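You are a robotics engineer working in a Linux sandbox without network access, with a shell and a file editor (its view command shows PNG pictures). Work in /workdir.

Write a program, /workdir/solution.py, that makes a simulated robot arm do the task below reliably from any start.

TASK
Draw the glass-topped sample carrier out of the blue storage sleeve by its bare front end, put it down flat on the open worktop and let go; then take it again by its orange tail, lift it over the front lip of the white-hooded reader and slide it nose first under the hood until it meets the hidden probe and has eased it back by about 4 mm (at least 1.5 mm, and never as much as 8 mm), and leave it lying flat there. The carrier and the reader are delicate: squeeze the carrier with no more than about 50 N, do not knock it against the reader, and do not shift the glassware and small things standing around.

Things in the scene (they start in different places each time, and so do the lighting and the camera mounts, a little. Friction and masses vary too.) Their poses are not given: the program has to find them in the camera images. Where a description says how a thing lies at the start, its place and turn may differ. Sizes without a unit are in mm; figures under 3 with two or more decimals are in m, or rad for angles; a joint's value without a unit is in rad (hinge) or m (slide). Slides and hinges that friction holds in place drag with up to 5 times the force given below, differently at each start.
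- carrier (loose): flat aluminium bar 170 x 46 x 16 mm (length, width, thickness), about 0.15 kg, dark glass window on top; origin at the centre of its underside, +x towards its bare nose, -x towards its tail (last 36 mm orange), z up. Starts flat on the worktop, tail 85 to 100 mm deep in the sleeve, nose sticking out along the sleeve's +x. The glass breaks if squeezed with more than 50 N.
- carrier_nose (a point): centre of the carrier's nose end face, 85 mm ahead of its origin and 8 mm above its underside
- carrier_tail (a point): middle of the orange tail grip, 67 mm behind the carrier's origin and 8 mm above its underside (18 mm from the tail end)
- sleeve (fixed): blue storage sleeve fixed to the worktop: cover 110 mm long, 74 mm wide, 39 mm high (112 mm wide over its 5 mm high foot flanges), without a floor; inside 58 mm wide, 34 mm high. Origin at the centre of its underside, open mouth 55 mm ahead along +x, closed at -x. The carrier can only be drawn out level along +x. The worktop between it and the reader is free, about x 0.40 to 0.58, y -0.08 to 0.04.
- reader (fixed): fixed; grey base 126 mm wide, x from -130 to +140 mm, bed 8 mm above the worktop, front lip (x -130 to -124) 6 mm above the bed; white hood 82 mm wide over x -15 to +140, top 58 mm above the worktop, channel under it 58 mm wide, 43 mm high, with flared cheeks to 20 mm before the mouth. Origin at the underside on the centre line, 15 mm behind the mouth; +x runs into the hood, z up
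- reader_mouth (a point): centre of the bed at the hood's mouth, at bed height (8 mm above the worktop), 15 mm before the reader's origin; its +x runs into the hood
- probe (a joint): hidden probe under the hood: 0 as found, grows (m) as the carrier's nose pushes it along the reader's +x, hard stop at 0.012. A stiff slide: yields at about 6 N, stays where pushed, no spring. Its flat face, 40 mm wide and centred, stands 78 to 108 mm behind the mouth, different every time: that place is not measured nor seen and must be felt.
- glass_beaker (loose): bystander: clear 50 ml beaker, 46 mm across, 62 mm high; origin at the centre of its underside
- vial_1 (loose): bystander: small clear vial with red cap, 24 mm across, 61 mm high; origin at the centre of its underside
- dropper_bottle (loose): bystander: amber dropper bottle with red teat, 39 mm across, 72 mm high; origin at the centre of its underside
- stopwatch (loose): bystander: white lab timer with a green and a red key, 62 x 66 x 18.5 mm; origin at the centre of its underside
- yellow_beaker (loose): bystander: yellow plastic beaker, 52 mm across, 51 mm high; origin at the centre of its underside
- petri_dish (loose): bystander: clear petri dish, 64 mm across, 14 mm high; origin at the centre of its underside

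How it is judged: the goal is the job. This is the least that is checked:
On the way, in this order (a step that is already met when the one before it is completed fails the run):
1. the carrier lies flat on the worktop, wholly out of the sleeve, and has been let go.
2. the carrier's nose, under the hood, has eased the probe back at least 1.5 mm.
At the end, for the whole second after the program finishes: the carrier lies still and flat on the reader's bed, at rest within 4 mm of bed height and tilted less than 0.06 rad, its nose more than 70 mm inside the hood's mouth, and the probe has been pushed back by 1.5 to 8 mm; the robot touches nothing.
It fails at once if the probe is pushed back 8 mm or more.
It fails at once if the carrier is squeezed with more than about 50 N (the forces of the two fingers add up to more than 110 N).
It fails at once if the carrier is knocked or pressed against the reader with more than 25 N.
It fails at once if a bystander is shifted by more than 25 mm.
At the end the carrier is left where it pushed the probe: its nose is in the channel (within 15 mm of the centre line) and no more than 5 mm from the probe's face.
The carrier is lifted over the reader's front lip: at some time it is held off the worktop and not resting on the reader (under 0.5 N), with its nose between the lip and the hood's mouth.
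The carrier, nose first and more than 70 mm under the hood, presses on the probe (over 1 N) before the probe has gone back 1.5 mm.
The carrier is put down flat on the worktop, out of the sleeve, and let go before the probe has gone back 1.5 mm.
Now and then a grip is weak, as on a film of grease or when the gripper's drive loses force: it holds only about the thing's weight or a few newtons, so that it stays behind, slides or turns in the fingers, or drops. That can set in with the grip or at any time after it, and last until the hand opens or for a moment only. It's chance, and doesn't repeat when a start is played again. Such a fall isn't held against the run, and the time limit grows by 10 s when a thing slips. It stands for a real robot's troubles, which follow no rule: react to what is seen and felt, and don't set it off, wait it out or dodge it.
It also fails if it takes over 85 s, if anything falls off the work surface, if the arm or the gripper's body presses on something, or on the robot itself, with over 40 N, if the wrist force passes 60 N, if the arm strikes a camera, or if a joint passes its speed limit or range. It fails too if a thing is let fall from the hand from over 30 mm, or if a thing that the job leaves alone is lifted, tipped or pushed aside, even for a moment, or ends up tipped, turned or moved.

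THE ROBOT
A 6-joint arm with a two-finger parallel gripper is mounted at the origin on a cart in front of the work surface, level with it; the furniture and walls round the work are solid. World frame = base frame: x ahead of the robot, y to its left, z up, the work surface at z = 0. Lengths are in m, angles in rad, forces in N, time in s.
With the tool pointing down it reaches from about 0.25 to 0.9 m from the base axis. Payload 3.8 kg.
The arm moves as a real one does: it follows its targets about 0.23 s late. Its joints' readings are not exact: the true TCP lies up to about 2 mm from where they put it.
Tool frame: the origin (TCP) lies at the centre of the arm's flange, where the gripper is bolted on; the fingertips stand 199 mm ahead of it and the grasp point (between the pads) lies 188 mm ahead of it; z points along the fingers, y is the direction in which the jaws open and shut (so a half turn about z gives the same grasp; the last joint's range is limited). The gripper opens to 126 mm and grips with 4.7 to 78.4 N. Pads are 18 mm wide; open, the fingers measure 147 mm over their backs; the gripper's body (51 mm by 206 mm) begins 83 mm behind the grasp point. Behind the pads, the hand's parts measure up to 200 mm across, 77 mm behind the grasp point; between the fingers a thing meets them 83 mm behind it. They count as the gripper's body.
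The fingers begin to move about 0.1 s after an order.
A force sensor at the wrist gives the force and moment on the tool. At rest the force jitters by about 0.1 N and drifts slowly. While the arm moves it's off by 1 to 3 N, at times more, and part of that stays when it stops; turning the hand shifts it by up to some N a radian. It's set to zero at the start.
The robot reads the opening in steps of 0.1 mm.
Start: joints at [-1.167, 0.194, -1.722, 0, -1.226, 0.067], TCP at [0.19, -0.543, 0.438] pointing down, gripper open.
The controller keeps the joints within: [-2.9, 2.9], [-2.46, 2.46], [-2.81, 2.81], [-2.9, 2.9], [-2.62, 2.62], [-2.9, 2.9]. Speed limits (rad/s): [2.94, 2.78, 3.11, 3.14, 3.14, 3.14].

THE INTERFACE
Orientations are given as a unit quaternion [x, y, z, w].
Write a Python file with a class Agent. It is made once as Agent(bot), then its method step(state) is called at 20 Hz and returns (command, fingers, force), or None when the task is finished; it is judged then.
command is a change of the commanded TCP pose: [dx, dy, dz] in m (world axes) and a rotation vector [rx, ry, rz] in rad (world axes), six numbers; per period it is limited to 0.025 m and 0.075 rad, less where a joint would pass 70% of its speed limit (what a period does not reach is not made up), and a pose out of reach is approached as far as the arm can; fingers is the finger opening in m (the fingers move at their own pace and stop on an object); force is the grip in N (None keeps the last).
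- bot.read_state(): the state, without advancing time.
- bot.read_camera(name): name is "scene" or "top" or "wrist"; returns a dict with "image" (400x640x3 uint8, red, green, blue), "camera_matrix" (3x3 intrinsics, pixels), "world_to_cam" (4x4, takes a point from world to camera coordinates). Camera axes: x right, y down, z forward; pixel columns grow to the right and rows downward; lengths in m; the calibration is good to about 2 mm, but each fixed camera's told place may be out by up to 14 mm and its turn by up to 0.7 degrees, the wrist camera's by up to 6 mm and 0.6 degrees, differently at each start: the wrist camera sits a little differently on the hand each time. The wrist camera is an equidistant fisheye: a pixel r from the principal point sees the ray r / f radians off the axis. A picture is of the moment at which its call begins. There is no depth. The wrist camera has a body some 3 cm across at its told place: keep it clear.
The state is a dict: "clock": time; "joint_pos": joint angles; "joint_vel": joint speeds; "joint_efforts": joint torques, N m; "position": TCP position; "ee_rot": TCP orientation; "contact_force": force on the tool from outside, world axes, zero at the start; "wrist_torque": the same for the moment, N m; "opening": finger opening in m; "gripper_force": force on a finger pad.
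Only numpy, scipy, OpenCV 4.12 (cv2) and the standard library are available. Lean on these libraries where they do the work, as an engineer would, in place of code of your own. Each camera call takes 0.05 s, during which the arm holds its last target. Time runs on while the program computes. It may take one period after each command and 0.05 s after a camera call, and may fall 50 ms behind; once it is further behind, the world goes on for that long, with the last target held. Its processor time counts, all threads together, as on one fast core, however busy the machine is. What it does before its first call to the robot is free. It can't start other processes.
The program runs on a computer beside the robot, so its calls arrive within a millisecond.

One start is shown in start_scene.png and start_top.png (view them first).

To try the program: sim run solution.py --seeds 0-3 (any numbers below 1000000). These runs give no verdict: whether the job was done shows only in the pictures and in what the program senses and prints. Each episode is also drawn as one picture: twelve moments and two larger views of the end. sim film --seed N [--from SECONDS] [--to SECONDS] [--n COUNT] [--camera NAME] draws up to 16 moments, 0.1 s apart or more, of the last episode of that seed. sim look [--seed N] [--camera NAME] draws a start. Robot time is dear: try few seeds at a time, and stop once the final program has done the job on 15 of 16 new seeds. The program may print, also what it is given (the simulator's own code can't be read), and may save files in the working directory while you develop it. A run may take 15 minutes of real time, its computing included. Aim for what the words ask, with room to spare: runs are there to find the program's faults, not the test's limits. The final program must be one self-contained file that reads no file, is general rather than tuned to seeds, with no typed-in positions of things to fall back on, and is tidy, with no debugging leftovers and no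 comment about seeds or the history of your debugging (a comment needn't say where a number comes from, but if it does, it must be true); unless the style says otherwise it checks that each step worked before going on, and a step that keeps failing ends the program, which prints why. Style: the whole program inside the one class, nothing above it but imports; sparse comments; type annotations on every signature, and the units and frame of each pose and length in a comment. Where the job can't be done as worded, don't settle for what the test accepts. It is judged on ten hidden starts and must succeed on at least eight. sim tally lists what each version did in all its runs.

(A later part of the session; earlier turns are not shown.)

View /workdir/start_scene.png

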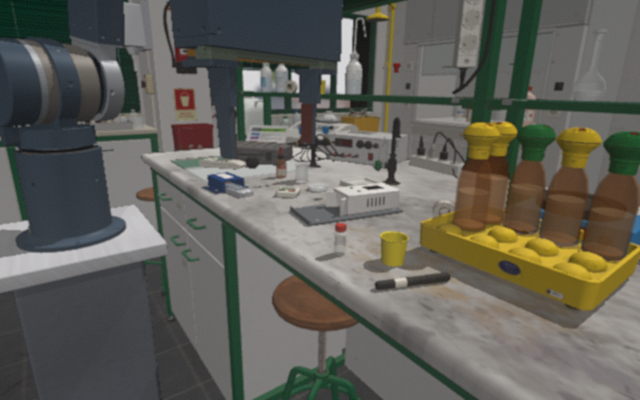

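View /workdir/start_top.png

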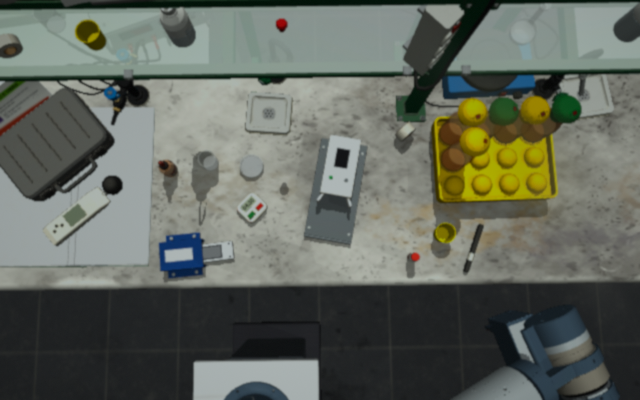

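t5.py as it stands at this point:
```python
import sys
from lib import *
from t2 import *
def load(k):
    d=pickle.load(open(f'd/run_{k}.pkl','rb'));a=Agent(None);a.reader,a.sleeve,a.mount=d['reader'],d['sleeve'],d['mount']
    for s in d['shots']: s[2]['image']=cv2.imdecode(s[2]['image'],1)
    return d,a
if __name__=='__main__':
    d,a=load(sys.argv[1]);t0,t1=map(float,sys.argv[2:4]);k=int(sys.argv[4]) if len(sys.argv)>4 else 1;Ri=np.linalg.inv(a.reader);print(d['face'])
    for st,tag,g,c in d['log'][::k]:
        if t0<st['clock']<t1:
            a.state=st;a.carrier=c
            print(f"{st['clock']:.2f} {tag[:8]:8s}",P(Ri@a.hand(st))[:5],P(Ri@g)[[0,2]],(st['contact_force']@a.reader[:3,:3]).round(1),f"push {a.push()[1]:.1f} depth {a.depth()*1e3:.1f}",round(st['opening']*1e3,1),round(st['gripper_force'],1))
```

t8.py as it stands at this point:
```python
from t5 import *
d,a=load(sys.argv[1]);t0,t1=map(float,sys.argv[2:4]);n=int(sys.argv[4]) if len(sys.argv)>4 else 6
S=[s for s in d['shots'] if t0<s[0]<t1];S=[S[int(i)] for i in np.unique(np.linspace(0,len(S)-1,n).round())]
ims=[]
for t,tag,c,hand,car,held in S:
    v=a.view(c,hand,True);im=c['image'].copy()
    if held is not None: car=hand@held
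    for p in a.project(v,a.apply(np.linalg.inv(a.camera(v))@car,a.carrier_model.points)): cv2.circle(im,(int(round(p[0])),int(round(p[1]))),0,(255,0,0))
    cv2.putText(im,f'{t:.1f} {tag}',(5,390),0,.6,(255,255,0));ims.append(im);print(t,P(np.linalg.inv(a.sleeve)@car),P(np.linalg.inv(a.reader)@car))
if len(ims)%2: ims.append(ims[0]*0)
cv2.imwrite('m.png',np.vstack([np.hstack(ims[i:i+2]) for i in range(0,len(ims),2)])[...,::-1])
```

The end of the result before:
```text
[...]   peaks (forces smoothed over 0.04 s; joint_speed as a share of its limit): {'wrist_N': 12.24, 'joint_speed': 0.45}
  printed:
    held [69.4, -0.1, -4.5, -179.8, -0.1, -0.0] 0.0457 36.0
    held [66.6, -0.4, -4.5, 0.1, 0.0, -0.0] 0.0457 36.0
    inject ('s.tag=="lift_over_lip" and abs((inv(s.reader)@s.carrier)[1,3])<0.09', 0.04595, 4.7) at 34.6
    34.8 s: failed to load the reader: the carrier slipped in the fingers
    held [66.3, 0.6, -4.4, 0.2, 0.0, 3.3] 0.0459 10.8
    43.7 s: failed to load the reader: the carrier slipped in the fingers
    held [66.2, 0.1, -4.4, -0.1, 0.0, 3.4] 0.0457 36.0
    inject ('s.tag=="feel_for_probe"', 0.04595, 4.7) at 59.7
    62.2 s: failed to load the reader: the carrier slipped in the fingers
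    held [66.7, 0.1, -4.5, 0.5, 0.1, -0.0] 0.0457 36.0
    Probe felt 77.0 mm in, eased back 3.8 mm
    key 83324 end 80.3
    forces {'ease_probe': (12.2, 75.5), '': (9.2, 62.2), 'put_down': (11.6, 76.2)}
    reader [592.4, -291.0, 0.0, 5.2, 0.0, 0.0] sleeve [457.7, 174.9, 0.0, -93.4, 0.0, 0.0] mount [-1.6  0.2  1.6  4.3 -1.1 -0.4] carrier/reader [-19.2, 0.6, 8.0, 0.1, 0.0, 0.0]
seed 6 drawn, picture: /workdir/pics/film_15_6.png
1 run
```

```bash
cd /workdir; python3 t5.py 65051 39.4 44 2;python3 t5.py 65051 48.5 52.5 3; python3 t5.py 83324 60.5 64 3;python3 t5.py 83324 71 76.5 4; python3 t8.py 65051 39.9 46 6; cp m.png m0.png;  python3 t8.py 65051 63.2 72 6;cp m.png m1.png; python3 t8.py 83324 34.5 43.8 6
```

View /workdir/m0.png

View /workdir/m.png

```text
0.08925830730262733
39.41 lift_ove [-200.97  264.82    4.52  -74.74   -0.07] [-201.17    9.54] [-0.3 -0.3  1.8] push 0.3 depth -146.4 45.7 36.0
39.51 lift_ove [-200.99  264.81    4.5   -74.74   -0.07] [-201.17   13.24] [-0.2 -0.3  1.8] push 0.4 depth -146.4 45.7 36.0
39.66 lift_ove [-202.6   264.13    6.09  -74.74   -0.11] [-201.17   16.93] [-0.2 -0.6 -2.2] push 0.3 depth -146.4 45.7 36.0
39.76 lift_ove [-202.75  264.05    9.6   -74.74   -0.1 ] [-201.17   20.62] [-0.2  0.  -1.9] push 0.1 depth -146.4 45.7 36.0
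39.91 lift_ove [-203.15  263.89   15.16  -74.74   -0.1 ] [-201.17   24.25] [-0.4 -0.4 -1.7] push 0.1 depth -148.2 45.7 36.0
40.01 lift_ove [-203.48  263.73   18.19  -74.75   -0.1 ] [-201.17   26.95] [-0.3 -0.4 -1.6] push 0.1 depth -148.2 45.7 36.0
40.16 lift_ove [-203.37  263.79   22.66  -74.74   -0.1 ] [-201.17   27.95] [-0.1 -0.7 -1.8] push 0.2 depth -149.3 45.7 36.0
40.26 lift_ove [-201.9   264.4    25.63  -74.74   -0.08] [-201.17   28.01] [-0.1 -0.3 -0.7] push 0.1 depth -146.7 45.7 36.0
40.36 lift_ove [-201.24  264.68   27.36  -74.75   -0.08] [-201.17   28.01] [-0.1 -0.1 -1.2] push 0.0 depth -146.7 45.5 36.0
40.46          [-201.26  264.66   27.93  -74.75   -0.08] [-201.26   27.93] [ 0.  -0.2 -1.5] push -0.1 depth -147.4 45.5 36.0
40.61 put_down [-201.36  264.62   28.11  -74.74   -0.08] [-201.26   27.93] [-0.2 -0.3 -1.2] push -0.1 depth -147.4 45.9 5.0
40.71 put_down [-201.32  264.65   28.19  -74.74   -0.08] [-201.26   27.93] [-0.2 -0.3 -1.2] push 0.1 depth -147.4 45.9 5.0
40.81 put_down [-201.27  264.66   28.27  -74.78   -0.08] [-201.26   27.93] [-0.1 -0.3 -1.3] push -0.1 depth -147.4 45.9 5.0
40.91 put_down [-201.25  264.67   28.32  -74.79   -0.08] [-201.26   27.78] [-0.  -0.3 -1.4] push -0.1 depth -147.4 45.9 5.0
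41.01 put_down [-201.21  264.69   28.35  -74.8    -0.08] [-201.26   27.03] [-0.1 -0.3 -1.2] push -0.1 depth -147.4 45.9 5.0
41.11 put_down [-201.23  264.68   28.34  -74.81   -0.08] [-201.26   25.68] [-0.  -0.3 -1.4] push -0.1 depth -147.4 45.9 5.0
41.21 put_down [-201.24  264.68   28.33  -74.8    -0.08] [-201.26   24.19] [-0.1 -0.3 -1.4] push -0.2 depth -147.4 45.9 5.0
41.31 put_down [-201.3   264.85   28.33  -74.79   -0.08] [-201.26   22.69] [-0.2 -0.3 -1.3] push 0.0 depth -147.4 45.9 5.0
41.41 put_down [-201.24  265.16   28.33  -74.75   -0.07] [-201.26   21.2 ] [-1.2 -0.6 -1.3] push 0.6 depth -147.4 45.9 5.0
41.51 put_down [-199.92  265.76   27.38  -74.75   -0.05] [-201.26   19.7 ] [-0.1 -0.2 -0.6] push 0.3 depth -147.4 45.9 5.0
41.61 put_down [-199.71  265.85   25.12  -74.75   -0.05] [-201.26   18.21] [-0.1  0.1 -0.7] push 0.1 depth -147.4 45.9 5.0
41.71 put_down [-199.69  265.87   22.83  -74.75   -0.05] [-201.26   16.71] [-0.2  0.1 -0.5] push 0.1 depth -147.4 45.9 5.0
41.81 put_down [-199.55  265.92   20.96  -74.75   -0.06] [-201.26   15.22] [-0.4 -0.2 -0.9] push 0.2 depth -147.4 45.9 5.0
41.91 put_down [-199.62  265.9    19.21  -74.75   -0.06] [-201.26   13.72] [ 0.1  0.1 -0.3] push -0.3 depth -147.4 45.9 5.0
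42.01 put_down [-200.53  265.51   17.2   -74.74   -0.07] [-201.26   12.22] [-0.1 -0.  -0.5] push -0.3 depth -147.4 45.9 5.0
42.11 put_down [-201.13  265.25   15.38  -74.75   -0.07] [-201.26   10.73] [-0.1  0.2 -0.6] push -0.3 depth -147.4 45.9 5.0
42.21 put_down [-201.32  265.17   13.77  -74.75   -0.08] [-201.26    9.23] [ 0.1 -0.  -0.5] push -0.2 depth -147.4 45.9 5.0
42.31 put_down [-201.4   265.15   12.21  -74.75   -0.08] [-201.26    7.74] [-0.1  0.1 -0.1] push -0.1 depth -147.4 45.9 5.0
42.41 put_down [-201.45  265.12   10.68  -74.75   -0.08] [-201.26    6.24] [ 0.1 -0.1 -0.4] push -0.1 depth -147.4 45.9 5.0
42.51 put_down [-201.49  265.12    9.17  -74.77   -0.08] [-201.26    4.9 ] [ 0.1  0.  -0.4] push -0.1 depth -147.4 45.9 5.0
42.61 put_down [-201.53  265.1     7.66  -74.77   -0.08] [-201.26    4.15] [ 0.1 -0.2 -0.6] push -0.1 depth -147.4 45.9 5.0
42.71 put_down [-201.55  265.1     6.52  -74.77   -0.08] [-201.56    7.08] [-1.9 -0.9 10.1] push 2.1 depth -147.4 45.9 5.0
42.81 put_down [-201.52  265.09    6.3   -74.77   -0.08] [-201.56    7.08] [-3.8 -0.7 27.4] push 4.5 depth -147.4 45.8 12.0
42.91 put_down [-201.91  264.95    5.92  -74.81   -0.08] [-201.56    7.08] [-1.1 -0.7 -0.4] push 0.5 depth -147.4 59.8 0.0
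43.01 put_down [-201.77  265.      5.99  -74.83   -0.08] [-201.56    7.08] [ 0.2 -0.2  0.3] push -0.2 depth -147.4 68.8 0.0
43.11 put_down [-201.82  264.98    5.96  -74.83   -0.08] [-201.56    7.08] [-0.4 -0.4 -0.1] push 0.1 depth -147.4 69.8 0.0
43.21 put_down [-201.79  264.99    5.99  -74.84   -0.08] [-201.56    7.08] [-0.1 -0.3  0.1] push -0.1 depth -147.4 70.0 0.0
43.31 find_car [-201.82  264.98    5.98  -74.84   -0.08] [-201.56    8.21] [-0.2 -0.4 -0.1] push -0.0 depth -147.4 70.0 0.0
43.41 find_car [-201.79  264.99    5.99  -74.84   -0.08] [-201.56   13.93] [-0.1 -0.3 -0.1] push -0.0 depth -147.4 70.0 0.0
43.51 find_car [-202.11  264.85    6.38  -74.84   -0.09] [-201.56   24.24] [ 0.1 -0.3 -0.1] push -0.1 depth -147.4 70.0 0.0
43.61 find_car [-203.36  264.32    9.66  -74.84   -0.11] [-201.56   35.68] [ 0.2 -0.2 -0.6] push -0.1 depth -147.4 70.0 0.0
43.71 find_car [-204.62  263.77   16.74  -74.84   -0.13] [-201.56   47.12] [-0.1  0.1  0.2] push -0.1 depth -147.4 70.0 0.0
43.81 find_car [-205.46  263.4    26.59  -74.84   -0.13] [-201.56   58.35] [ 0.2  0.2 -0.5] push 0.1 depth -147.4 70.0 0.0
43.91 find_car [-203.77  264.11   38.58  -74.84   -0.11] [-201.56   66.72] [ 0.3 -0.3 -0. ] push -0.0 depth -147.4 70.0 0.0
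0.08925830730262733
48.52 take     [-201.01  265.38    4.57  -75.01   -0.03] [-201.08    4.  ] [ 0.1 -0.2  0.1] push 0.0 depth -146.8 70.0 0.0
48.67 take     [-201.07  265.36    4.46  -75.01   -0.03] [-201.08    4.  ] [-2.2 -0.3  0.9] push 0.4 depth -146.8 45.8 8.4
48.82 take     [-201.04  265.36    4.47  -75.01   -0.03] [-201.08    4.  ] [-0.3 -0.4  1.8] push 0.5 depth -146.8 45.7 36.0
48.97 lift_ove [-201.05  265.36    4.46  -75.01   -0.03] [-201.08    4.07] [-0.4 -0.4  1.9] push 0.5 depth -146.8 45.7 36.0
49.17 lift_ove [-201.05  265.35    4.47  -75.01   -0.03] [-201.08    6.21] [-0.3 -0.3  2. ] push 0.5 depth -146.8 45.7 36.0
49.37 lift_ove [-201.05  265.36    4.46  -75.01   -0.03] [-201.08   11.39] [-0.3 -0.4  1.8] push 0.5 depth -146.8 45.7 36.0
49.57 lift_ove [-202.63  264.69    6.05  -75.01   -0.06] [-201.08   16.93] [ 0.3 -0.3 -1. ] push -0.1 depth -146.8 45.7 36.0
49.72          [-202.88  264.59   11.45  -75.01   -0.06] [-202.88   11.45] [ 0.4  0.  -1.3] push -0.2 depth -148.9 45.7 36.0
49.92 put_down [-202.97  264.55   17.16  -75.01   -0.04] [-202.88   11.45] [ 0.5  0.2 -1. ] push -0.2 depth -148.9 45.9 5.0
50.07 put_down [-203.28  264.41   16.59  -75.05   -0.05] [-202.88   11.45] [-0.4 -0.5 -1.2] push 0.2 depth -148.9 45.9 5.0
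50.22 put_down [-202.88  264.58   13.99  -75.08   -0.05] [-202.88   11.02] [ 0.2 -0.  -0.6] push -0.2 depth -148.9 45.9 5.0
50.37 put_down [-203.17  264.85   12.4   -75.03   -0.06] [-202.88    9.21] [-0.2 -0.3 -0.6] push -0.1 depth -148.9 45.9 5.0
50.52 put_down [-202.97  265.05   11.23  -75.02   -0.06] [-202.88    6.98] [-0.3 -0.1 -0.5] push 0.2 depth -148.9 45.9 5.0
50.67 put_down [-202.63  265.2     9.37  -75.02   -0.05] [-202.88    4.89] [-0.2 -0.3 -0.7] push 0.2 depth -148.9 45.9 5.0
50.82 put_down [-202.31  265.33    7.31  -75.02   -0.05] [-202.88    4.03] [-0.4 -0.1 -0.7] push 0.3 depth -148.9 45.9 5.0
50.97 put_down [-202.09  265.42    5.69  -75.02   -0.05] [-202.88    4.  ] [-0.4 -0.1 -0.7] push 0.2 depth -148.9 45.9 5.0
51.12 put_down [-201.96  265.48    5.15  -75.02   -0.04] [-201.96    5.15] [-1.4 -0.3  4.6] push 1.3 depth -148.9 45.9 5.0
51.27 put_down [-201.96  265.48    5.14  -75.04   -0.04] [-201.96    5.15] [-1.3 -0.4  4.5] push 1.2 depth -148.9 45.9 12.0
51.42 put_down [-201.98  265.47    5.11  -75.07   -0.04] [-201.96    5.15] [-0.1 -0.2  0.2] push -0.0 depth -148.9 66.4 0.0
51.57 put_down [-201.97  265.47    5.12  -75.08   -0.04] [-201.96    5.15] [-0.1 -0.1  0.1] push 0.0 depth -148.9 69.8 0.0
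51.72 find_car [-201.97  265.48    5.12  -75.09   -0.04] [-201.96    5.36] [-0.1 -0.2  0.1] push -0.0 depth -148.9 70.0 0.0
51.87 find_car [-201.98  265.47    5.11  -75.09   -0.05] [-201.96   12.21] [-0.1 -0.2  0.1] push 0.0 depth -148.9 70.0 0.0
52.02 find_car [-201.99  265.46    5.32  -75.09   -0.05] [-201.96   28.73] [ 0.4  0.1 -0.4] push -0.1 depth -148.9 70.0 0.0
52.17 find_car [-205.12  264.14   13.6   -75.09   -0.1 ] [-201.96   46.42] [ 0.2  0.4 -0.4] push -0.0 depth -148.9 70.0 0.0
52.32 find_car [-206.2   263.67   30.18  -75.09   -0.1 ] [-201.96   62.94] [-0.6 -0.6 -0.6] push 0.1 depth -148.9 70.0 0.0
52.47 find_car [-202.92  265.07   49.5   -75.09   -0.05] [-201.96   69.78] [-0.3 -0.6 -0. ] push -0.1 depth -148.9 70.0 0.0
0.07697543040394317
60.61 feel_for [-92.7    0.    15.8    0.16  -0.18] [-91.2   15.86] [-2.  -0.2 -1.2] push 0.4 depth 69.7 46.1 4.7
60.81 feel_for [-91.23  -0.17  16.06   0.15  -0.18] [-90.    15.86] [-2.3 -0.3 -1.1] push 0.5 depth 74.0 46.1 4.7
61.01 feel_for [-90.31   0.    16.14   0.15  -0.11] [-88.8   15.86] [-2.1 -0.2 -1.3] push 0.5 depth 75.3 46.1 4.7
61.16 feel_for [-89.44   0.02  16.17   0.15  -0.09] [-87.6   15.86] [-2.2 -0.2 -1.3] push 0.5 depth 76.7 46.1 4.7
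61.46 ease_pro [-89.07   0.51  15.69   0.11   0.08] [-86.4   15.88] [-8.6 -1.3 -1.1] push 7.3 depth 77.0 46.1 4.7
61.76 ease_pro [-88.93   0.8   15.34   0.12   0.18] [-85.2   16.01] [-10.9  -1.1  -1. ] push 9.7 depth 77.0 46.1 4.7
62.06 ease_pro [-88.07   0.73  15.36   0.14   0.16] [-84.   16.2] [-11.2  -1.1  -1.3] push 10.2 depth 76.9 46.1 4.7
62.31 put_down [-87.2    0.6   15.54   0.17   0.12] [-87.7   15.45] [-11.   -1.   -1.3] push 10.1 depth 77.0 46.1 4.7
62.46 put_down [-87.24   0.65  15.58   0.17   0.14] [-87.7   15.45] [-7.9 -1.  -1.4] push 6.6 depth 77.0 46.1 4.7
62.61 put_down [-87.25   0.65  15.58   0.17   0.14] [-87.7   15.31] [-7.9 -0.9 -1.2] push 6.7 depth 77.0 46.1 4.7
62.76 put_down [-87.24   0.65  15.58   0.17   0.14] [-87.7   14.04] [-8.  -1.  -1.3] push 6.8 depth 77.0 46.1 4.7
62.91 put_down [-87.25   0.65  15.57   0.17   0.14] [-87.7  12.4] [-8.1 -1.  -1.3] push 6.7 depth 77.0 46.1 4.7
63.06 put_down [-87.42   0.8   14.76   0.17   0.19] [-87.42  14.76] [-1.9 -0.4 -1.2] push -0.0 depth 77.0 46.1 4.7
63.21 put_down [-87.84   1.05  13.77   0.17   0.27] [-87.42  14.76] [-2.1 -0.4 -0.9] push 0.2 depth 77.0 46.1 4.9
63.36 put_down [-87.83   1.05  13.79   0.17   0.27] [-87.42  14.76] [-1.9 -0.2 -0.2] push 0.3 depth 77.0 66.5 0.0
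63.51 put_down [-87.83   1.05  13.79   0.17   0.27] [-87.42  14.76] [-1.9 -0.3 -0.1] push 0.2 depth 77.0 69.8 0.0
63.66 find_car [-87.83   1.03  13.8    0.17   0.27] [-87.42  14.97] [-2.  -0.3 -0. ] push 0.2 depth 77.0 70.0 0.0
63.81 find_car [-87.82   1.03  13.8    0.17   0.27] [-87.42  21.38] [-2.  -0.2 -0. ] push 0.2 depth 77.0 70.0 0.0
63.96 find_car [-87.42   0.81  14.76   0.17   0.19] [-87.42  36.86] [-1.8 -0.5 -0.6] push 0.3 depth 77.0 70.0 0.0
0.07697543040394317
71.03 load     [-91.93   1.84  16.42  -0.11  -0.03] [-96.62  15.89] [-1.9 -0.2 -2.1] push 1.0 depth 76.3 45.7 36.0
71.28 load     [-95.77   3.43  16.28  -0.13   0.12] [-97.74  15.96] [-1.8  0.1 -1.9] push 0.9 depth 72.5 45.7 36.0
71.48 load     [-97.58   1.62  16.36  -0.36   0.03] [-97.74  15.96] [-2.  -0.1 -2.2] push 1.0 depth 69.0 45.7 36.0
71.93 ease_pro [-97.77   0.57  16.29  -0.46  -0.06] [-96.14  15.79] [-1.9 -0.2 -1.9] push 1.0 depth 69.0 45.7 36.0
72.33 ease_pro [-97.79   0.59  16.28  -0.46  -0.06] [-94.54  15.62] [-1.8 -0.1 -2. ] push 1.0 depth 69.0 45.7 36.0
72.73 ease_pro [-94.46  -1.53  17.61  -0.62  -0.28] [-92.94  15.  ] [-2.   0.1 -1.7] push 1.0 depth 72.4 45.7 36.0
73.13 ease_pro [-91.89   0.05  15.33  -0.51  -0.17] [-91.34  15.08] [-1.8  0.1 -2. ] push 1.0 depth 74.9 45.7 36.0
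73.53 ease_pro [-90.72   0.76  15.42  -0.53  -0.02] [-89.74  15.38] [-2.1 -0.  -1.9] push 1.0 depth 76.1 45.7 36.0
73.93 ease_pro [-89.94   1.12  15.46  -0.54   0.08] [-88.14  15.59] [-5.2 -0.5 -1.9] push 4.2 depth 76.8 45.7 36.0
74.33 ease_pro [-89.86   1.52  15.2   -0.55   0.2 ] [-86.54  15.89] [-10.9  -0.9  -1.6] push 10.3 depth 76.9 45.7 36.0
74.73 ease_pro [-89.65   1.66  15.12  -0.53   0.26] [-84.94  16.27] [-14.1  -1.3  -1.7] push 13.8 depth 77.0 45.7 36.0
75.13 ease_pro [-88.55   1.48  15.48  -0.49   0.2 ] [-83.34  16.55] [-14.   -0.8  -1.8] push 14.0 depth 78.2 45.7 36.0
75.53 ease_pro [-87.37   1.32  15.72  -0.44   0.15] [-81.74  16.7 ] [-14.2  -0.4  -2.2] push 14.1 depth 79.4 45.7 36.0
75.93 ease_pro [-86.11   1.14  15.84  -0.39   0.1 ] [-86.11  15.96] [-14.   -0.   -2.2] push 14.2 depth 80.6 45.7 36.0
76.18 ease_pro [-85.63   1.08  15.86  -0.37   0.08] [-86.11  15.96] [-13.7   0.1  -2.4] push 13.8 depth 80.6 45.7 36.0
76.48 put_down [-85.36   0.96  16.    -0.37   0.06] [-86.11  15.96] [-8.  -0.  -1.3] push 6.8 depth 81.1 45.9 5.0
40.0583 [175.3   33.28  15.01  15.81  -0.03  -0.23] [-186.34  199.67   15.01  -74.93   -0.03   -0.23]
40.4583 [174.18  35.88  23.43  15.81  -0.01  -0.01] [-183.72  200.76   23.43  -74.93   -0.01   -0.01]
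45.1083 [172.45  35.36  13.64  15.78   8.53  -0.02] [-184.22  202.5    13.64  -74.97    8.53   -0.02]
63.3167 [374.62  92.99  24.47  90.81  -0.03  -0.05] [-129.22   -0.41   24.47    0.07   -0.03   -0.05]
63.5667 [376.23 100.16  24.61  90.64  -0.06  -0.05] [-122.07   -2.11   24.61   -0.11   -0.06   -0.05]
67.6167 [376.23 100.16  24.61  90.64  -0.06  -0.05] [-122.07   -2.11   24.61   -0.11   -0.06   -0.05]
71.3333 [376.21  97.5   14.46  90.68   2.98  -0.01] [-124.73   -2.05   14.46   -0.06    2.98   -0.01]
71.5833 [375.79  97.05  14.46  90.58   2.98  -0.02] [-125.17   -1.62   14.46   -0.17    2.98   -0.02]
71.8333 [375.79  97.04  14.46  90.57   2.98  -0.02] [-125.18   -1.63   14.46   -0.17    2.98   -0.02]
34.5667 [403.08  18.81  26.39  75.24  -0.52  -0.14] [-133.41   74.86   26.39  -23.37   -0.52   -0.14]
34.8167 [420.42  21.93  26.59  80.78  -0.51  -0.22] [-132.92   57.24   26.59  -17.83   -0.51   -0.22]
40.425 [421.76  19.2    2.57  79.54   0.     0.  ] [-135.82   56.32    2.57  -19.07    0.      0.  ]
42.975 [420.08  21.57  14.21  80.42  -9.06   3.34] [-133.22   57.63   14.21  -18.19   -9.06    3.34]
43.475 [419.26  21.02  14.23  80.67  -9.07   3.31] [-133.64   58.52   14.23  -17.94   -9.07    3.31]
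43.725 [418.26  19.74  21.42  80.55  -8.97   3.44] [-134.76   59.71   21.42  -18.06   -8.97    3.44]
```

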